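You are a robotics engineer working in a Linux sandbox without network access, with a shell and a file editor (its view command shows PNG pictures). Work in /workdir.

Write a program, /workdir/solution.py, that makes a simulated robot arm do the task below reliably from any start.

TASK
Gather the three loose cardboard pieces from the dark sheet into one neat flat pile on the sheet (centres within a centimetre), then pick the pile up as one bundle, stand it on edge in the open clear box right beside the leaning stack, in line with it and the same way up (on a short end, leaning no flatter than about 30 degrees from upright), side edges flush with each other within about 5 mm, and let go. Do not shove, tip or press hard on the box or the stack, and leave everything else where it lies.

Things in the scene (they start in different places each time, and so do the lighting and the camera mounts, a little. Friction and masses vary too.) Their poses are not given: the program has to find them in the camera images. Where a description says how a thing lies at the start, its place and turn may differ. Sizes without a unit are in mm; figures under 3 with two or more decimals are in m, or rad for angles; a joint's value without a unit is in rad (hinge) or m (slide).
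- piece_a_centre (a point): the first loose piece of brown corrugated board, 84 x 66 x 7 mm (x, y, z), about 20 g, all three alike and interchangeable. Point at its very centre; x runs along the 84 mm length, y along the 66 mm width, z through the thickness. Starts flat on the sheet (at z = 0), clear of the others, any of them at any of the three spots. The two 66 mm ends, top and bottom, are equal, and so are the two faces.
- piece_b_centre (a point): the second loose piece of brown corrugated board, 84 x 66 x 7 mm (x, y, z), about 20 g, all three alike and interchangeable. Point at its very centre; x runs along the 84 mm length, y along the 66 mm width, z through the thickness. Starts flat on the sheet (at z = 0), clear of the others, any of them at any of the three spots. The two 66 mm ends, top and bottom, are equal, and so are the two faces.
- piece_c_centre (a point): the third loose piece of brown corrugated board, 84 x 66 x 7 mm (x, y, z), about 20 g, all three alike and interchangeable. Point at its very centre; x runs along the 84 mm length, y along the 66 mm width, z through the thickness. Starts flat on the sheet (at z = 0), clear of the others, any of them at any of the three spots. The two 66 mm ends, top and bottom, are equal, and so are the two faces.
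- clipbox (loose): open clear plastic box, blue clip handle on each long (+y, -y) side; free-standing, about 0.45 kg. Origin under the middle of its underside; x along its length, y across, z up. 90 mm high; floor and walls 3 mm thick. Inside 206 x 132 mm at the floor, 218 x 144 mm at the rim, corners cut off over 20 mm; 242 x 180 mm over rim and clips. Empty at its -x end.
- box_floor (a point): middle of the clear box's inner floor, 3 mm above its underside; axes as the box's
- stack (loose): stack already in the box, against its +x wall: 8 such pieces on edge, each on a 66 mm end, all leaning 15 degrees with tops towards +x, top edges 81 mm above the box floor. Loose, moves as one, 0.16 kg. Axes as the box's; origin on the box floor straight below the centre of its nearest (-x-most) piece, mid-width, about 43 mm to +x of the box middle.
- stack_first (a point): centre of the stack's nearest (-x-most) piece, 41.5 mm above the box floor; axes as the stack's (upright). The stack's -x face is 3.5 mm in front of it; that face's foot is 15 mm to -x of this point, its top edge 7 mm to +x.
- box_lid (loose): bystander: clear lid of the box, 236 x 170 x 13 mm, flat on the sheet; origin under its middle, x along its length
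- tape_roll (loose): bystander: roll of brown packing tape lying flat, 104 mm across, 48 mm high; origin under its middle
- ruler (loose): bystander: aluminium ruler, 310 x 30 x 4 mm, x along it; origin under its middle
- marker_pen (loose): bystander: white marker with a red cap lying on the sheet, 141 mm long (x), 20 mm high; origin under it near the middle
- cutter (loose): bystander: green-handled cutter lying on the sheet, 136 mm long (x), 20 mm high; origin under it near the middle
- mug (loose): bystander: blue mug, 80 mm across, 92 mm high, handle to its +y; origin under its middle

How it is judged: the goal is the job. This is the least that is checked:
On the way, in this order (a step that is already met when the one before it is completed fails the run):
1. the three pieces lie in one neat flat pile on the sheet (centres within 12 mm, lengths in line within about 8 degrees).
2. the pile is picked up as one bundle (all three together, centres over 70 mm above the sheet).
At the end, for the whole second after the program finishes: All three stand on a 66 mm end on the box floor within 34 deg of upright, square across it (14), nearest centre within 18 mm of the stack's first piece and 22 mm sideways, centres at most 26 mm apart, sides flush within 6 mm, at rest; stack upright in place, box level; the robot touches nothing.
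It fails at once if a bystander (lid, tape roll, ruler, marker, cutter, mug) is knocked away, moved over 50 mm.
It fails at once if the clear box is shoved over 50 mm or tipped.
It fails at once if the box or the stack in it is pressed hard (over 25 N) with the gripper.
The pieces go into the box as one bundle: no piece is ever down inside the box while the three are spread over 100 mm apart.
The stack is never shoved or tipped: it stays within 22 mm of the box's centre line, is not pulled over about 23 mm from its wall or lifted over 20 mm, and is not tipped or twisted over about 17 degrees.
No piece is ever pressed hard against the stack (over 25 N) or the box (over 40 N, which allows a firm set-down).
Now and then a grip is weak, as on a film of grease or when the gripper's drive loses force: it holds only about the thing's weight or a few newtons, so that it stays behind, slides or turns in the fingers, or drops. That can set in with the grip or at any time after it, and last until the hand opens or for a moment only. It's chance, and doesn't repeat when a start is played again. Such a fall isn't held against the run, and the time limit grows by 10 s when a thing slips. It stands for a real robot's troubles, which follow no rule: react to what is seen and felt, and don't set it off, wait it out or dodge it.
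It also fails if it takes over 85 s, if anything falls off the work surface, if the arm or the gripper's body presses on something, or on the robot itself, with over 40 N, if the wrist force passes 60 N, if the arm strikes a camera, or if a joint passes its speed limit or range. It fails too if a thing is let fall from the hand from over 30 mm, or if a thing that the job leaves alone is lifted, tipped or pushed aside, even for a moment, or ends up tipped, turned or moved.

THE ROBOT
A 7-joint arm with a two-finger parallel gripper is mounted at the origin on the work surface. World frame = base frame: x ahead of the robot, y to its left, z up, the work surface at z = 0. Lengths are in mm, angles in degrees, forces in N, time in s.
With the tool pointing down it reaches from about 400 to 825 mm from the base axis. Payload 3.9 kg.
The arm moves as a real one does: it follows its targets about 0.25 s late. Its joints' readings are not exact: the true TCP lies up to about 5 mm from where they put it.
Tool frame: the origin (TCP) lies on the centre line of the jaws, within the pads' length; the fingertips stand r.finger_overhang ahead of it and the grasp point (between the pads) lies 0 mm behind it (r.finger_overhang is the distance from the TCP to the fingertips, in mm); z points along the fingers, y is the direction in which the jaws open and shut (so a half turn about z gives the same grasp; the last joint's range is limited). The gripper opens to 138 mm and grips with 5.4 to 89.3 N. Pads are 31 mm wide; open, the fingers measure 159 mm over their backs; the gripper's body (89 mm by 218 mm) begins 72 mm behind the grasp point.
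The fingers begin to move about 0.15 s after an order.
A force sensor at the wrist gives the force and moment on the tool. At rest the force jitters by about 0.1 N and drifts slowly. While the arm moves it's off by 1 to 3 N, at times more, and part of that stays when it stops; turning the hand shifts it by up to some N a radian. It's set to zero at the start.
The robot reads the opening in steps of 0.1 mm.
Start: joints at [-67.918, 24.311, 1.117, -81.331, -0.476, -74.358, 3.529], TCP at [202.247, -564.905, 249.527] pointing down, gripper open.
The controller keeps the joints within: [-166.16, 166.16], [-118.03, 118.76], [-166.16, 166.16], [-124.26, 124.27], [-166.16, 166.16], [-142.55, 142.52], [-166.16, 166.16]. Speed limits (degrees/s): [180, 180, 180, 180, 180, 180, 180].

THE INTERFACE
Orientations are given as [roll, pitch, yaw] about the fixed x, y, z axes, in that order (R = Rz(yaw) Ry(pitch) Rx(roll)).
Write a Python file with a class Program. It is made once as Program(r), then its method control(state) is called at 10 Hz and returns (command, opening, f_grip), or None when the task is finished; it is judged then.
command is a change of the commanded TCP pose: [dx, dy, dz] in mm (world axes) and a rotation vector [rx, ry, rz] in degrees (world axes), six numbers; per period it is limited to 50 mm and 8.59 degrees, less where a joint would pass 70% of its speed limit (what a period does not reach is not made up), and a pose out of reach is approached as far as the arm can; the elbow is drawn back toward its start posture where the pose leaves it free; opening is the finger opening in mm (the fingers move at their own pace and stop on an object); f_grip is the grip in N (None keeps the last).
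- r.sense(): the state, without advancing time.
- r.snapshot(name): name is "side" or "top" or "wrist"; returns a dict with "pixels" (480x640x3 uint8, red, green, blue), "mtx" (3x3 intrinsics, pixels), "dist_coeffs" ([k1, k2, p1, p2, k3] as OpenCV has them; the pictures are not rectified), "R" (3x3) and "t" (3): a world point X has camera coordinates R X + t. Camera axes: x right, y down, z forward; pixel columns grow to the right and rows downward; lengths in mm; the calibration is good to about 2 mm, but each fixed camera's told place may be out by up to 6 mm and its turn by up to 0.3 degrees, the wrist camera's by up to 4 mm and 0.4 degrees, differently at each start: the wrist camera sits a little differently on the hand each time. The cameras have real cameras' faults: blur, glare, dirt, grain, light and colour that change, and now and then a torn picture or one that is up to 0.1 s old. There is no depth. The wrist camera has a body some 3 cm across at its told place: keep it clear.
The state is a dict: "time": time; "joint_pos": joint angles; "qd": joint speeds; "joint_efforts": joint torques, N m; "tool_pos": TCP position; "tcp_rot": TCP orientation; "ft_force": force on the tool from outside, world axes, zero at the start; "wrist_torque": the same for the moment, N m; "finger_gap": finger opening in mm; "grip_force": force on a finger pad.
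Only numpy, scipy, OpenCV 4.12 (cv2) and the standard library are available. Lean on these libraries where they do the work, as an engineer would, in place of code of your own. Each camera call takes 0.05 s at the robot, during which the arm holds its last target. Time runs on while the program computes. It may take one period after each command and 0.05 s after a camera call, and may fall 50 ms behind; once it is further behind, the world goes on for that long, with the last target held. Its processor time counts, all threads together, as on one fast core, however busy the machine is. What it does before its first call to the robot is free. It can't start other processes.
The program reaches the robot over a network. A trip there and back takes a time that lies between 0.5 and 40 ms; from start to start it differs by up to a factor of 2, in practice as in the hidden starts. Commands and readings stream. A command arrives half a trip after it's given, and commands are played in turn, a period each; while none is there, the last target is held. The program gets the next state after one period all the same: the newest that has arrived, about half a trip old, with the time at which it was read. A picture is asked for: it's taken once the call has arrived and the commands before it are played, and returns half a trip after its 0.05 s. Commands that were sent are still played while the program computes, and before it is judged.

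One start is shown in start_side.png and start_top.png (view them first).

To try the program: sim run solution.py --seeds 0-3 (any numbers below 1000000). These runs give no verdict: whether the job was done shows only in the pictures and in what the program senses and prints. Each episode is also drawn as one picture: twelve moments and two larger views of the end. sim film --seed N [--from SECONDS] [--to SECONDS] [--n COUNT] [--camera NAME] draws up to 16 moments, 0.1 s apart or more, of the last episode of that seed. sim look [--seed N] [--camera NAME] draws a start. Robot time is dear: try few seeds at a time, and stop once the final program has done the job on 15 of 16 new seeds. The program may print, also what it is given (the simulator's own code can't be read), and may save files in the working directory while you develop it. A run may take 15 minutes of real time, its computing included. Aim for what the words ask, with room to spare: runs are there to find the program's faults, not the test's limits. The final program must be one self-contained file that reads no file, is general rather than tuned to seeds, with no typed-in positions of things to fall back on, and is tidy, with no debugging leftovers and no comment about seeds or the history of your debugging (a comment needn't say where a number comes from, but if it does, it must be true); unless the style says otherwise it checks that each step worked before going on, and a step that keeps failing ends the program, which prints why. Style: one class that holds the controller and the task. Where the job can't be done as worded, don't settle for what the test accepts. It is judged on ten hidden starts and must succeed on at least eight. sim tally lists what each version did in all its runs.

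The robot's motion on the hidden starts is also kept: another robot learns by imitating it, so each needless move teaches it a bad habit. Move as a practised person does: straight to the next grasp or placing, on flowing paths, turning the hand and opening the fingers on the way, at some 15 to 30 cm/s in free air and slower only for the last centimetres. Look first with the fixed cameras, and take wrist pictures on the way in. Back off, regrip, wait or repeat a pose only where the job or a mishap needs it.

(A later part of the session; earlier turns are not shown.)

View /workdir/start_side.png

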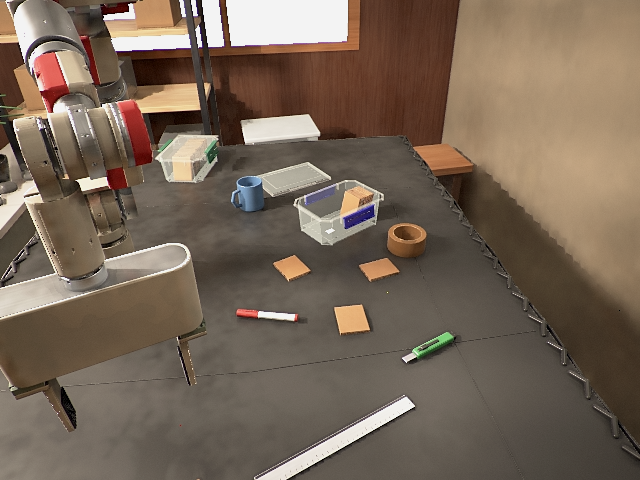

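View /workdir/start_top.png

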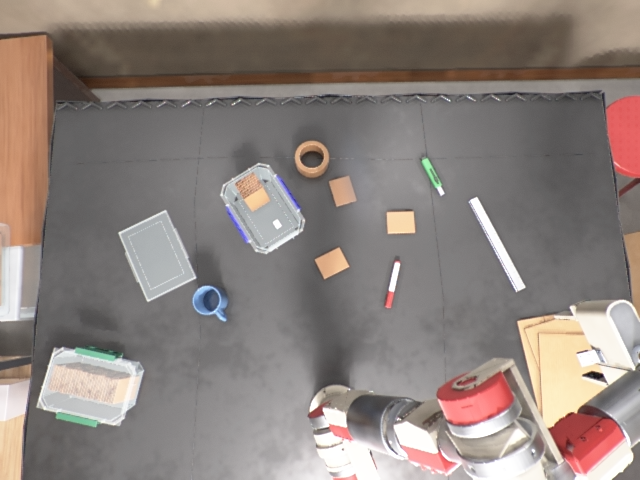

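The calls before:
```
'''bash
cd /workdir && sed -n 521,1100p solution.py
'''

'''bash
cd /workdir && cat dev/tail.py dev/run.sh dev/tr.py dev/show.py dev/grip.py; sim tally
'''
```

```text
        hand = self.sensed_hand()
        wrist = self.apply(hand, [0, 0, -HAND_LENGTH])
        ring = np.array([self.frame(yaw=yaw)[:3, 0] for yaw in range(0, 360, 45)])
        ends = [[0, 0, SHOULDER] + 130 * ring, elbow + 125 * ring, wrist + 90 * ring,
                self.apply(hand, list(itertools.product((-60, 100), (-115, 115), (-180, -60)))),
                self.apply(hand, list(itertools.product((-55, 55), (-70, 70), (60,))))]
        return [np.vstack(pair) for pair in zip(ends, ends[1:])]

    def loose_board(self, picture, faint=False):
        """Mask of the cardboard that a top picture shows on the sheet, away from the arm.

        If some has to be there, the faint option allows for glare."""
        board = self.board_map(picture) - self.bare_sheet
        eye = self.camera_frame(picture)[:3, 3]
        for solid in self.tall + self.arm_solids():
            shadow = eye[:2] + (solid - eye)[:, :2] * (eye[2] - THICK) / (eye[2] - solid[:, 2:])
            self.blank(board, shadow, 0)
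        y, x = MAP_ORIGIN[::-1, None, None] + MAP_STEP * np.indices(board.shape)
        board[np.hypot(x, y) < 310] = 0
        strongest = cv2.erode(board, np.ones((15, 15), np.uint8)).max()
        level = np.clip(strongest, 0.06, self.contrast) if faint else self.contrast
        mask = np.uint8(board > level / 2)
        cores = cv2.erode(mask, cv2.getStructuringElement(cv2.MORPH_ELLIPSE, (21, 21)))
        return np.float32(ndimage.binary_propagation(cores, mask=mask))

    @staticmethod
    def cover(mask):
        """Places (x, y, yaw) of up to three pieces that together explain a mask of the sheet."""
        left, top, width, height = cv2.boundingRect(np.uint8(mask))
        mask = np.pad(mask[top:top + height, left:left + width], 40)
        rows, columns = MAP_STEP * np.mgrid[-32:33, -32:33]

        def beyond_edge(yaw):
            cos, sin = np.cos(np.radians(yaw)), np.sin(np.radians(yaw))
            return np.maximum(abs(cos * columns + sin * rows) - LENGTH / 2,
                              abs(cos * rows - sin * columns) - WIDTH / 2)

        def shares(image, kernels):
            return np.array([cv2.filter2D(image, -1, np.float32(k / k.sum())) for k in kernels])

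        yaws = range(0, 180, 6)
        edges = np.array([beyond_edge(yaw) for yaw in yaws])
        fits = 4 * shares(mask, edges < 0) - shares(mask, (edges > 2) & (edges < 8))
        places = []
        while len(places) < 3:
            gain = shares(mask, edges < 0)
            score = np.where(gain > 0.05, gain + fits, 0)
            k, row, column = np.unravel_index(np.argmax(score), score.shape)
            if fits[k, row, column] < 2.9 or score.max() == 0:
                break
            places.append((*(MAP_ORIGIN + MAP_STEP * np.array([left + column - 40, top + row - 40])),
                           yaws[k]))
            mask[row - 32:row + 33, column - 32:column + 33][edges[k] < 6] = 0
        return places

    def find_spots(self):
        """The pieces now on the sheet; those that lie mostly on each other form one heap."""
        picture = self.take("top", frames=3)
        mask = self.loose_board(picture, faint=True)
        spots = []
        for place in self.cover(mask) if mask.any() else []:
            piece = self.fit_spot(picture, (*place, 1, LENGTH, WIDTH), (4, 4, 6))[0]
            for heap in spots:
                turn = self.wrap(piece[2] - heap[2], 0, 180)
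                if np.hypot(*(heap[:2] - piece[:2])) < (32 if abs(turn) < 30 else 15):
                    axes = self.frame(yaw=heap[2] + (turn / 2 if abs(turn) < 30 else 0))
                    corners = np.vstack([self.outline(heap), self.outline(piece)]) @ axes[:3, :3]
                    heap[:2] = self.apply(axes, (corners.min(0) + corners.max(0)) / 2)[:2]
                    heap[2], heap[4:] = self.bearing(axes[:, 0]), np.ptp(corners, axis=0)[:2]
                    break
            else:
                spots.append(piece)
        self.buried = self.find_buried(picture, spots)
        for spot in spots:
            spot[:2] += self.bias
            spot[3] = 4 - len(spots)
        return spots

    def find_buried(self, picture, spots):
        """Indices of the spots that lie under another: their edge does not show across it."""
        slope = np.hypot(*np.gradient(self.sheet_map(picture, "bright", 2 * THICK)))
        slope = cv2.dilate(slope, np.ones((3, 3), np.uint8))

        def showing(a, b):
            points = self.fence(self.outline(a), THICK)
            points = points[self.outside(b, points) < -4, :2]
            return self.sample(slope, [(points - MAP_ORIGIN) / MAP_STEP]).mean() if len(points) else 0

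        return [i for (i, a), (_, b) in itertools.permutations(enumerate(spots), 2)
                if 0 < showing(a, b) < showing(b, a)]

    def in_box(self, point):
        x, y, _ = self.apply(np.linalg.inv(self.stack), [*point[:2], 0])
        return abs(x + STACK_AHEAD) < 140 and abs(y) < 90

    def outline(self, spot):
        return self.apply(self.frame(*spot[:2], 0, spot[2]), self.slab(*spot[3:]))

    def survey(self):
        """Find the stack, the pieces and the things to keep clear of; returns the spots."""
        self.camera_mount = (np.linalg.inv(self.sensed_hand())
                             @ self.camera_frame(self.r.snapshot("wrist")))
        for camera in ("top", "top", "side"):
            picture = self.take(camera, frames=3)
            board = self.board_map(picture)
            blobs = self.blobs(board)
            if camera == "top":
                top, self.bare_sheet = picture, board
                self.stack = self.find_stack(picture, blobs)
            spots = [] if self.stack is None else self.find_pieces(picture, blobs)
            if len(spots) >= 3:
                break
        else:
            raise RuntimeError("cannot find the box" if self.stack is None
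                               else f"can see only {len(spots)} loose pieces")
        box = self.apply(self.stack @ self.frame(-STACK_AHEAD, 0, 0), BOX_RIM * [1.02, 1.1, 1])
        self.tall = [self.fence(box, RIM), self.find_ring(top, "brown", 52, 48),
                     self.find_ring(top, "teal", 40, 92)]
        low = self.find_low_things(top, self.tall + [self.outline(s) for s in spots])
        self.obstacles = np.vstack(self.tall + [low])
        cells = (np.array(spots)[:, :2] - MAP_ORIGIN) / MAP_STEP
        self.contrast = self.sample(cv2.blur(self.bare_sheet, (15, 15)), cells[None]).mean()
        for spot in spots:
            self.blank(self.bare_sheet, self.outline(spot), 8)
        return spots[:3]

    def sight_spot(self, picture, spot, span):
        seen, quality = self.fit_spot(picture, spot, (span, span, 4),
                                      self.hidden_by_hand(picture, self.load))
        return seen if quality > 0.6 else None

    def sight_heap(self, picture, spot):
        """The spot with its length and width measured too; None unless it lies by itself."""
        hidden = self.hidden_by_hand(picture)
        spot = self.fit_spot(picture, spot, (16, 16, 12), hidden)[0]
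        place = self.frame(*spot[:2], self.table, spot[2])
        (dx, dy, *growth), quality = self.fit(
            picture, "board",
            lambda dx, dy, dl, dw: self.apply(
                place @ self.frame(dx, dy), self.slab(spot[3], spot[4] + dl, spot[5] + dw)),
            (10, 10, 20, 20), hidden)
        size = spot[4:] + growth
        place = place @ self.frame(dx, dy)
        inner, outer = (
            self.sample(picture["brown"], self.project(picture, self.apply(
                place, self.fence(self.slab(1, *(size + rim)), THICK)))[None])
            for rim in (-20, 30))
        if quality < 0.75 or (outer > (np.median(inner) + np.median(outer)) / 2 + 0.03).mean() > 0.1:
            return None
        excess = size - (LENGTH, WIDTH)
        if excess.max() - np.clip(excess.min(), 0, 7) < 5:      # glare swells both alike
            size = LENGTH, WIDTH
        return np.r_[place[:2, 3], spot[2:4], size]

    def sight_stack(self, picture):
        stack, quality = self.fit_stack(picture, self.stack, (12, 12, 3),
                                        self.hidden_by_hand(picture, self.load))
        return stack if quality > 0.6 else None

    def sight_flat_load(self, picture, grip, count):
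        """The grip on a load carried flat, as the wrist camera sees it, or None."""
        change, quality = self.fit(
            picture, "board",
            lambda dx, dy: self.apply(picture["hand"] @ grip @ self.frame(dx, dy), self.slab(count)),
            (8, 8), self.hidden_by_hand(picture))
        return grip @ self.frame(*change) if quality > 0.6 else None

    def sight_bundle(self, picture, grip):
        """The grip on the bundle as the wrist camera sees it, or None if it is far from usual.

        Three of its edges run across the picture: both edges of its top end, and its foot."""
        def moved(lift, pitch):
            return self.frame(pitch=pitch) @ grip @ self.frame(z=lift)

        def pixels(*change):
            edges = [(LENGTH / 2, 0, 0), (LENGTH / 2, 0, 3 * THICK), (-LENGTH / 2, 0, 3 * THICK)]
            return self.project(picture, self.apply(picture["hand"] @ moved(*change), edges))

        column, rows = int(pixels(0, 0)[2, 0]), pixels(0, 0)[:, 1]
        strip = np.float32(picture["pixels"][:, column - 70:column + 70])
        strip = strip.reshape(len(strip), 7, -1, 3).mean(2)
        sharp = ndimage.gaussian_filter1d(strip, 1.5, axis=0, order=1)
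        sharp -= ndimage.gaussian_filter1d(strip, 8, axis=0, order=1)
        sharp = np.linalg.norm(np.median(sharp, 1), axis=1)
        broad = ndimage.uniform_filter1d(np.median(strip, 1), 12, axis=0)
        broad = np.linalg.norm(np.roll(broad, 6, 0) - np.roll(broad, -6, 0), axis=1)
        edge = np.sqrt(sharp * broad)
        lifts, pitches = np.mgrid[-4:8.1:0.25, -9:9.1:0.5].reshape(2, -1, 1)
        at = rows + lifts * (pixels(1, 0)[:, 1] - rows) + pitches * (pixels(0, 1)[:, 1] - rows)
        at = np.rint(at).astype(int).T
        found = np.array([edge[at[0]], ndimage.maximum_filter1d(edge, 15)[at[1]], edge[at[2]]])
        k = np.argmax(np.log(found + 2).sum(0) - (pitches[:, 0] / 7) ** 2)
        return moved(lifts[k, 0], pitches[k, 0]) if (found[:, k] > (7, 5, 3)).all() else None

    def sight_placed_bundle(self, picture):
        """(Gap at its foot, offset sideways) of a bundle leaning on the stack, or None."""
        def shape(gap, aside):
            lean = self.lean_for(gap + 20)
            pieces = [self.apply(self.leaning(self.stack, lean, gap + 20 + i * THICK / np.cos(
                np.radians(lean)), aside), self.slab(1)) for i in range(3)]
            return np.vstack([self.apply(self.stack, STACK), *pieces])

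        (gap, aside), quality = self.fit(picture, "brown", shape, (28, 10),
                                         self.hidden_by_hand(picture))
        return (gap + 20, aside) if quality > 0.7 and gap + 20 > -10 else None

    # ---------------------------------------------------------------- planning

    def around(self, spots, i):
        """Points on all that lies around one of the spots, the other spots included."""
        points = [self.obstacles]
        grid = np.stack(np.meshgrid(*[np.linspace(-0.5, 0.5, 9)] * 2, [1]), -1).reshape(-1, 3)
        for other in spots[:i] + spots[i + 1:]:
            face = self.apply(self.frame(*other[:2], 0, other[2]), grid * [*other[4:], THICK])
            points.append(face[self.outside(spots[i], face) > 2])
        return np.vstack(points)

    @staticmethod
    def span(spot, turn):
        """The size of a spot between the fingers."""
        return spot[4] if turn % 180 else spot[5]

    def stance(self, spots, i, turn, tilt):
        """The pose astride a spot, and a penalty for lack of room or reach there."""
        final = tilt == self.bundle_tilt
        pose = self.grasp_pose(spots[i], turn, tilt, BUNDLE_SHIFT * final)
        room = self.clearance(pose, self.span(spots[i], turn) + 2 * PLAYS[1],
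                              self.obstacles if final else self.around(spots, i))
        return pose, (max(0, 18 - room) ** 2 + 15 * self.strain(pose)
                      + 5 * bool(turn % 180) + 20 * (0 < tilt < self.bundle_tilt))

    def free_place(self, spots):
        """An empty spot near the hand with room for a pile and for the tilted hand."""
        taken = np.vstack([self.obstacles] + [self.fence(self.outline(s), 21) for s in spots])
        room = self.apply(np.linalg.inv(self.hand([BUNDLE_SHIFT, 0, 20, 0, self.bundle_tilt])),
                          self.slab(3, LENGTH + 90, WIDTH + 50))

        def cost(place):
            pose = self.grasp_pose(place, 0, self.bundle_tilt, BUNDLE_SHIFT)
            return (max(0, 25 - self.clearance(pose, WIDEST, taken, room)) ** 2
                    + 15 * self.strain(pose) + np.hypot(*(pose - self.goal)[:2]) / 10)

        return min((np.r_[self.frame(yaw=bearing)[:2, 0] * radius, bearing, 0, LENGTH, WIDTH]
                    for radius in (460, 500, 540, 580) for bearing in range(-45, 16, 5)), key=cost)

    def plan(self, spots, first_moves=None):
        """The first step of the quickest clear way to gather the spots and grip the pile:
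        (source, its turn, target, its turn, tilt), or (pile, turn) when one spot is left.
        The choice of the first step can be limited to some (source, target) pairs."""
        stance = functools.cache(functools.partial(self.stance, spots))

        def step(a, b):
            change = b - a
            stays = np.hypot(*change[:2]) < 20 and abs(change[3]) < 10
            return 0 if stays else 12 + self.periods(change)

        @functools.cache
        def cheapest(left, last):
            here = stance(*last)[0] if last else self.goal
            options = []
            if len(left) == 1:
                for turn in (0, 180):
                    pose, cost = stance(left[0], turn, self.bundle_tilt)
                    cost += step(here, pose) + step(pose, self.standing_pose(self.usual_grip()))
                    options.append((cost, (left[0], turn)))
            moves = first_moves if first_moves and not last else itertools.permutations(left, 2)
            for (i, j), turn, flip, tilt in itertools.product(
                    moves, (0, 90, 180, 270), (0, 180), (0, 20)):
                target = (j, (turn + flip) % 360, tilt)
                (a, cost_a), (b, cost_b) = stance(i, turn, tilt), stance(*target)
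                rest = cheapest(tuple(k for k in left if k != i), target)[0]
                options.append((step(here, a) + cost_a + step(a, b) + cost_b + rest,
                                (i, turn, *target)))
            return min(options)

        return cheapest(tuple(range(len(spots))), None)[1]

    def choose_bundle_grip(self):
        """A box near the base needs a more upright hand: tilt the grip, then lean the bundle."""
        for tilt in range(BUNDLE_TILTS[0], BUNDLE_TILTS[1] + 10):
< truncated lines 281-283 >
...  if self.strain(self.standing_pose(self.usual_grip()) - [0, 0, 6, 0, 0]) == 0:
                return

    def usual_grip(self):
        """The bundle's frame in the tool frame when all goes well."""
        return np.linalg.inv(self.hand(
            [BUNDLE_SHIFT, 0, self.tip_drop(self.bundle_tilt) + 1, 0, self.bundle_tilt]))

    @staticmethod
    def lean_for(gap):
        """The lean of a piece that rests on the stack with a gap at its foot."""
        return LEAN + np.degrees(np.arcsin(np.clip(gap * np.cos(np.radians(LEAN)) / LENGTH, -1, 1)))

    def leaning(self, stack, lean, gap, aside=0.0):
        """The frame of a bundle that stands on the box floor in front of the stack."""
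        return stack @ self.frame(STACK_FOOT - gap, aside, pitch=lean - 90) @ self.frame(LENGTH / 2)

    def pose_for(self, bundle, grip):
        hand = bundle @ np.linalg.inv(grip)
        _, tilt, yaw = Rotation.from_matrix(hand[:3, :3]).as_euler("xyz", degrees=True)
        return np.r_[hand[:3, 3] + [0, 0, self.table or 0], yaw, tilt]

    def standing_pose(self, grip, stack=None):
        """The pose that stands a bundle, held by the given grip, beside the stack."""
        gap = FOOT_GAP + LENGTH * np.radians(self.lean - LEAN)
        return self.pose_for(self.leaning(self.stack if stack is None else stack, self.lean, gap), grip)

    def shift_map(self, spots, i, seen):
        """Adopt a wrist sighting of a spot; unless things have fallen, it corrects all the top
        camera's places."""
        shift = (seen[:2] - spots[i][:2]) * (not self.disturbed)
        self.bias = self.bias + shift
        self.stack = self.frame(*shift) @ self.stack
        self.obstacles = self.obstacles + [*shift, 0]
        for spot in spots:
            spot[:2] += shift
        spots[i] = seen

    # ---------------------------------------------------------------- the task

    def home_in(self, look, aim, pose, margin):
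        """At the end of a travel, sink to a margin above a pose, steering by wrist pictures.

        look(picture) returns a sighting or None; aim(sighting) returns the pose to head for.
        Pictures are taken until two agree, since one may be torn or late."""
        yield from self.finish_glides(but=1)
        self.glide_to(self.above(pose, margin), least=13 if self.disturbed else 9, delay=1)
        yield from self.wait(2)
        sighting = None
        for _ in range(4):
            new = look(self.take("wrist"))
            if new is not None:
                change = aim(new) - pose
                change[3] = self.wrap(change[3])
                self.glide(change)
                if sighting is not None and np.hypot(*change[:2]) < 2:
                    return new
                sighting, pose = new, pose + change
            yield from self.wait(1)
        return sighting

    def check(self, look):
        """The first sighting in up to two wrist pictures, or None."""
        sighting = look(self.take("wrist"))
        if sighting is None:
            yield from self.wait(1)
            sighting = look(self.take("wrist"))
        return sighting

    def straddle(self, spots, i, turn, tilt=0.0, shift=0.0):
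        """Bring the open fingers down onto the sheet on either side of a spot."""
        def aim(spot):
            return self.grasp_pose(spot, turn, tilt, shift)

        pose, width = aim(spots[i]), self.span(spots[i], turn)
        self.opening = min(WIDEST, width + 2 * self.play(pose, width, self.around(spots, i)))
        margin = 5 if self.table is None else 3
        change = pose - self.goal
        if np.hypot(*change[:2]) < 25 and abs(change[3]) < 10 and change[2] > -25:
            self.glide_to(self.above(pose, margin), least=4 + int(abs(change[4]) / 4))
        elif self.is_neat(spots[i]) and not shift:
            self.start_travel(self.above(pose, HOVER + 10))
            seen = yield from self.home_in(lambda p: self.sight_spot(p, spots[i], 14),
                                           aim, pose, margin)
            if seen is None:
                raise InterruptedError("the piece is not where it was seen")
            self.shift_map(spots, i, seen)
        else:
            self.start_travel(self.above(pose, 40))
            yield from self.finish_glides(but=2)
            self.glide_to(self.above(pose, margin), least=11 if self.disturbed else 8)
        height = yield from self.touch_down(pose[2] - 8)
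        if height is None:
            raise RuntimeError("the fingers do not find the sheet")
        if height > pose[2] + (6.5 if self.table is None else 5):
            raise InterruptedError("a finger has landed on something")
        self.table = height - self.tip_drop(tilt)

    def pick_up(self, spots, i, turn, tilt, shift, destination):
        """Grip all that lies at a spot and set off for destination(grip); returns the grip.

        If the grip is felt to give way as the hand starts to rise, it grips afresh."""
        for _ in range(3):
            yield from self.straddle(spots, i, turn, tilt, shift)
            gap = yield from self.close()
            if abs(gap - (LENGTH if turn % 180 else WIDTH)) > 4:
                yield from self.let_go(PLAYS[-1])
                raise InterruptedError(f"the fingers closed to an unexpected {gap:.0f} mm")
            position, start = self.state["tool_pos"], self.goal
            ahead = self.frame(yaw=start[3])[:2, 0] @ (spots[i][:2] - position[:2])
            grip = (np.linalg.inv(self.hand([0, 0, position[2], 0, tilt]))
                    @ self.frame(ahead, -self.aside, self.table, turn % 180))
            self.load, self.source = self.apply(grip, self.slab(spots[i][3])), i
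            self.start_travel(destination(grip))
            for _ in range(3):
                yield from self.wait(1)
                if self.state["grip_force"] < FIRM / 3:
                    break
            else:
                return grip
            print("The grip has given way; gripping again.")
            self.halt()
            self.glide(self.above(start, 3) - self.goal, 1)
            yield from self.let_go(PLAYS[-1])
        raise RuntimeError("the grip keeps giving way")

    def move_spot(self, spots, i, turn, j, target_turn, tilt):
        """Lay what lies at one spot on another."""
        def aim(spot, grip):
            pose = self.grasp_pose(spot, target_turn, tilt)
            pose[:2] += spot[:2] - (self.hand(pose) @ grip)[:2, 3]
            return pose

        grip = yield from self.pick_up(
            spots, i, turn, tilt, 0, lambda g: self.behind(self.above(aim(spots[j], g), HOVER), PEEK))
        yield from self.wait(3)
        seen = yield from self.check(lambda p: self.sight_flat_load(p, grip, spots[i][3]))
        if seen is not None:
            grip, self.aside = seen, seen[1, 3]
            self.load = self.apply(grip, self.slab(spots[i][3]))
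        pose, rest = aim(spots[j], grip), spots[j][3] * THICK
        seen = yield from self.home_in(lambda p: self.sight_spot(p, spots[j], 9) if rest else None,
                                       lambda spot: aim(spot, grip), pose, rest + 3)
        if seen is not None:
            self.shift_map(spots, j, seen)
        height = yield from self.touch_down(pose[2] - 4)
        yield from self.wait(1)
        yield from self.let_go(self.play(pose, self.load_width))
        least, most = (min(rest, THICK), 3 * THICK) if self.disturbed else (rest, rest)
        if height is None or not least - 4.5 < height - pose[2] < most + 4.5:
            raise InterruptedError("the load did not come down flat on its target")
        spots[j][3] = min(3, spots[i][3] + spots[j][3])
        spots[j][4:] = np.maximum(spots[i][4:], spots[j][4:])
        del spots[i]

    def carry_bundle(self, spots, turn):
        """Pick up the pile and bring it over the box; returns the grip."""
        grip = yield from self.pick_up(
            spots, 0, turn, self.bundle_tilt, BUNDLE_SHIFT,
            lambda g: self.behind(self.above(self.standing_pose(g), RIM + 15), 18))
        yield from self.wait(4)
        trouble = "the bundle has shifted in the fingers"
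        if (yield from self.check(lambda p: self.sight_bundle(p, grip))) is not None:
            yield from self.finish_glides(but=4)
            seen = yield from self.check(lambda p: self.sight_bundle(p, grip))
            if seen is not None:
                yield from self.finish_glides(but=1)
                if not all(self.loose_board(self.take("top", n)).any() for n in (1, 3)):
                    self.load = self.apply(seen, self.slab(3))
                    return seen
                trouble = "a piece has stayed on the sheet"
        yield from self.lay_back(spots)
        raise InterruptedError(trouble)

    def set_down_bundle(self, grip):
        """Finish lowering the bundle, giving way to anything it meets early, and let go."""
        floor = self.standing_pose(grip)[2]
        for _ in range(3):
            height = yield from self.touch_down(floor - 8)
            if height is None or height < floor + 25:
                break
            self.glide([0, 0, 4, 0, 0])
            yield from self.wait(self.glide_to(self.behind(self.goal, 9)) + 2)
            self.glide([0, 0, floor + 6 - self.goal[2], 0, 0], 15)
        yield from self.wait(1)
        yield from self.let_go(PLAYS[-1])

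    def stand_bundle(self, spots, turn):
        grip = yield from self.carry_bundle(spots, turn)
        seen = yield from self.home_in(self.sight_stack, lambda s: self.standing_pose(grip, s),
                                       self.standing_pose(grip), 6)
        if seen is not None:
            self.stack = seen
        yield from self.set_down_bundle(grip)

    def finish_in_box(self):
        """Withdraw and look at the bundle; stand it up again if it leans too flat or aside.

        Returns whether there is a bundle by the stack."""
        grip = self.usual_grip()
        for _ in range(3):
            view = self.behind(self.above(self.standing_pose(grip), 85), 25)
            yield from self.wait(self.glide_to(view, least=7) + 1)
            seen = yield from self.check(self.sight_placed_bundle)
            if seen is None:
                return False
            gap, aside = seen
            if self.lean_for(gap) < self.lean + 9 and abs(aside) < 9:
                return True
            print("The bundle does not stand well; standing it up again.")
            self.opening = WIDTH + 2 * PLAYS[1]
            pose = self.pose_for(self.leaning(self.stack, self.lean_for(gap), gap, aside), grip)
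            self.glide_to(self.above(pose, 60), least=7)
            yield from self.finish_glides(but=2)
            yield from self.wait(self.glide_to(self.above(pose, 1), least=10) + 5)
            if abs((yield from self.close()) - WIDTH) > 4:
                break
            self.load = self.apply(grip, self.slab(3))
            yield from self.wait(self.glide([0, 0, 22, 0, 0]) - 2)
            self.glide_to(self.above(self.standing_pose(grip), 16), least=10)
            yield from self.set_down_bundle(grip)
        raise RuntimeError("the bundle will not stand beside the stack")

    # ---------------------------------------------------------------- after a mishap

    def lay_back(self, spots):
        """Lay the bundle flat, clear of where pieces may have fallen, drawing it along in a loose
        grip so that it pivots on its foot if it hangs."""
        self.halt()
        below = np.r_[self.state["tool_pos"][:2], 0, 1, LENGTH, LENGTH]
        place = self.free_place(spots + [below])
        pose = self.above(self.grasp_pose(place, 0, self.bundle_tilt, BUNDLE_SHIFT), 2)
        spots.append(place)
        self.start_travel(self.behind(self.above(pose, 70), 75))
        yield from self.finish_glides()
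        yield from self.wait(self.glide_to(pose, least=14) // 3)
        self.force = LOOSE
        yield from self.finish_glides(but=-3)
        yield from self.let_go(PLAYS[0])

    def easiest_turn(self, spots, i, turns):
        def cost(turn):
            pose = self.grasp_pose(spots[i], turn)
            room = self.clearance(pose, self.span(spots[i], turn) + 2 * PLAYS[-1],
                                  self.around(spots, i))
            return abs(pose[3] - self.goal[3]) + 20 * max(0, 10 - room) + 10 * self.strain(pose)

        return min(turns, key=cost)

    def inspect(self, spots, i):
        """Look at a spot from above with the wrist camera; returns whether it was made out."""
        self.opening = WIDEST
        pose = self.grasp_pose(spots[i], self.easiest_turn(spots, i, (0, 90, 180, 270)))
        self.start_travel(self.above(pose, HOVER + 30))
        yield from self.finish_glides(but=-3)
        seen = yield from self.check(lambda p: self.sight_heap(p, spots[i]))
        if seen is not None:
            spots[i] = seen
        return seen is not None

    def take_stock(self, spots):
        """Find the pieces again: under the hand if the load has only stayed behind, or else
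        with the top camera, from which the arm has to move aside."""
        self.opening = np.clip(self.load_width + 2 * PLAYS[1], self.opening, WIDEST)
        self.force = FIRM
        source, self.source = self.source, None
        if (source is not None
                and np.linalg.norm(self.state["tool_pos"] - [*spots[source][:2], 30]) < 45
                and (yield from self.inspect(spots, source))):
            self.disturbed |= not self.is_neat(spots[source])
            return
        side = min(-35, min(self.bearing(p) for p in spots + [self.goal]) - 18)
        x, y, _ = self.apply(self.frame(yaw=side), [560, 0, 0])
        self.start_travel(np.array([x, y, 200, np.clip(self.goal[3], side - 90, side + 90), 0]))
        yield from self.finish_glides(but=-1)
        spots[:] = self.find_spots()
        if not spots:
            raise RuntimeError("there are no pieces on the sheet, and no bundle by the stack")
        self.disturbed = len(spots) < 3 or bool(self.tangled(spots))

    def tangled(self, spots):
        """Indices of the spots that overlap or touch another."""
        return sorted({i for (i, a), (_, b) in itertools.permutations(enumerate(spots), 2)
                       if self.outside(b, self.fence(self.outline(a), THICK)).min() < 3})

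    def untangle(self, spots):
        """Take the uppermost of some overlapping pieces away from the rest, and look again."""
        tangled = self.tangled(spots)
        if len(tangled) == len(spots):
            spots.append(self.free_place(spots))
        targets = [j for j in range(len(spots)) if j not in tangled]
        sources = [i for i in tangled if i not in self.buried] or tangled
        yield from self.move_spot(spots, *self.plan(spots, list(itertools.product(sources, targets))))
        yield from self.take_stock(spots)

    @staticmethod
    def is_neat(spot):
        return (spot[4], spot[5]) == (LENGTH, WIDTH)
```

```text


import pickle, zlib, sys, time
np.set_printoptions(precision=1, suppress=True, linewidth=150)
_Base = Program
class Program(_Base):
    def __init__(s, r):
        super().__init__(r); s.L=[]; s.P=[]; s.id=None
    def say(s,*a): print('%.1f'%s.state['time'],*a)
    def take(s, camera, frames=1):
        p=super().take(camera,frames)
        if s.id is None: s.id=zlib.crc32(p['t'].tobytes())%10000; print('ID',s.id)
        q={k:p[k] for k in('pixels','mtx','dist_coeffs','R','t','hand') if k in p}
        q.update(cam=camera,st=s.state,fits=[],by=sys._getframe(1).f_code.co_name,load=s.load,stack=getattr(s,'stack',None),table=s.table); s.P.append(q); p['log']=q
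        return p
    def fit(s,picture,layer,shape,spans,hidden=None,**k):
        x,q=super().fit(picture,layer,shape,spans,hidden,**k)
        picture['log']['fits'].append((shape(*x),shape(*(0*x)),x,q))
        return x,q
    def sight_bundle(s,p,g):
        o=super().sight_bundle(p,g)
        if o is None: s.say('bundle None')
        else:
            d=np.linalg.inv(g)@o; s.say('bundle lift %.1f pitch %.1f'%(d[2,3],np.degrees(d[0,2])))
            v=s.apply(p['hand']@o,s.slab(3)); p['log']['fits'].append((v,v,np.zeros(1),1))
        return o
    def sight_placed_bundle(s,p):
        o=super().sight_placed_bundle(p); s.say('placed',o and np.array(o)); return o
    def sight_heap(s,*a):
        o=super().sight_heap(*a); s.say('heap',o); return o
    def find_spots(s,**a):
        o=super().find_spots(**a); s.say('spots',*o,'buried',s.buried); return o
    def plan(s,spots,*a):
        p=super().plan(spots,*a); s.say('plan',p,*spots); return p
    def touch_down(s,*a,**k):
        h=yield from super().touch_down(*a,**k)
        s.say('touch',h and round(h,1),'table',s.table and round(s.table,1),'err',(s.state['tool_pos']-s.goal[:3])[:2]); return h
    def fault(s,out):
        if not hasattr(s,'n'): s.n=0; s.was=False; s.k=0; s.F=FAULT[s.id%len(FAULT)] if isinstance(FAULT,list) else FAULT[s.id]
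        held=s.load is not None
        if held and not s.was: s.n+=1; s.k=0
        s.was=held; s.k+=1
        n,k0,dur,extra=s.F
        if held and s.n==n and k0<=s.k<k0+dur:
            if s.k==k0: s.say('FAULT',s.F,st_pos(s))
            return out[0],s.load_width+extra,out[2]
        return out
    def control(s,st):
        out=None
        try:
            out=super().control(st)
            if FAULT and out is not None: out=s.fault(out)
            s.L.append((st,s.sent.copy(),s.opening,s.load is not None))
            return out
        finally:
            if out is None:
                pickle.dump((s.L,s.P),open(f'/workdir/data/r{s.id}.pkl','wb'))
def st_pos(s): return s.state['tool_pos']
FAULT=None
cd /workdir; cat solution.py dev/tail.py > dev/logged.py; [ -n "$2" ] && echo "FAULT=$2" >> dev/logged.py; sim run dev/logged.py --seeds $1 | sed 's/ *84\. *66\. *\]/]/g; s/(forces smoothed.*limit)//'
from dev.u import *
import sys
L,P=pickle.load(open(f'data/r{sys.argv[1]}.pkl','rb'))
np.set_printoptions(precision=1)
for st,q,op,ld in L:
    if float(sys.argv[2])<=st['time']<=float(sys.argv[3]): print('%.2f'%st['time'],q,st['tool_pos']-q[:3],st['tcp_rot'],st['ft_force'],'%d %.1f %.1f'%(op,st['finger_gap'],st['grip_force']),st['joint_pos'])
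from dev.u import *
import sys
L,P=pickle.load(open(f'data/r{sys.argv[1]}.pkl','rb'))
a,b=(float(sys.argv[2]),float(sys.argv[3])) if len(sys.argv)>3 else (0.1,99)
ims=[]
for c in P:
    if not a<=c['st']['time']<=b: continue
    im=c['pixels'][...,::-1].copy()
    cv2.putText(im,'%s %.1f'%(c['by'],c['st']['time']),(5,25),0,.8,(0,0,255),2)
    for i,(v,v0,x,q) in enumerate(c['fits']):
        cv2.polylines(im,[cv2.convexHull(np.int32(np.rint(proj(c,v))))],True,(0,160,0),1,16)
        if c['cam']=='wrist':cv2.putText(im,'%s %.2f'%(np.round(x,1),q),(5,55+28*i),0,.8,(255,0,0),2)
    ims.append(cv2.resize(im,(480,360),interpolation=cv2.INTER_AREA))
sheet(ims,5,sys.argv[4] if len(sys.argv)>4 else 'm.png')
from dev.u import *
import sys
for f in (sorted(glob.glob('data/r*.pkl')) if len(sys.argv)<2 else [f'data/r{i}.pkl' for i in sys.argv[1:]]):
    L,P=pickle.load(open(f,'rb'))
    a=np.array([(st['time'],st['grip_force'],st['finger_gap']) for st,q,op,ld in L if ld])
    if len(a):print(f,'grip min %.1f at %.1f'%(a[:,1].min(),a[a[:,1].argmin(),0]),'gap',a[:,2].min(),a[:,2].max())
version 1, dev/p0.py: 8 runs, on seeds 0-7; peak wrist force 0 N, highest fall 0 mm, largest shift of a thing to be left alone 0 mm
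version 2, dev/p1.py: 1 runs, on seeds 0; peak wrist force 13 N, highest fall 2 mm, largest shift of a thing to be left alone 0 mm
version 3, dev/p0.py: 24 runs, on seeds 8-31; peak wrist force 0 N, highest fall 0 mm, largest shift of a thing to be left alone 0 mm
version 4, dev/logged.py: 3 runs, on seeds 0-2; peak wrist force 18 N, highest fall 3 mm, largest shift of a thing to be left alone 0 mm
version 5, dev/logged.py: 8 runs, on seeds 0,3-9; peak wrist force 26 N, highest fall 2 mm, largest shift of a thing to be left alone 0 mm
version 6, dev/logged.py: 6 runs, on seeds 4,11,13,16,26,30; peak wrist force 22 N, highest fall 29 mm, largest shift of a thing to be left alone 0 mm
version 7, dev/logged.py: 4 runs, on seeds 0,3,7-8; peak wrist force 35 N, highest fall 129 mm, largest shift of a thing to be left alone 0 mm
version 8, dev/logged.py: 4 runs, on seeds 0,3,8,11; peak wrist force 24 N, highest fall 155 mm, largest shift of a thing to be left alone 12 mm
version 9, dev/logged.py: 4 runs, on seeds 0,3,8,11; peak wrist force 58 N, highest fall 128 mm, largest shift of a thing to be left alone 0 mm
The program as it stands hasn't run.
```

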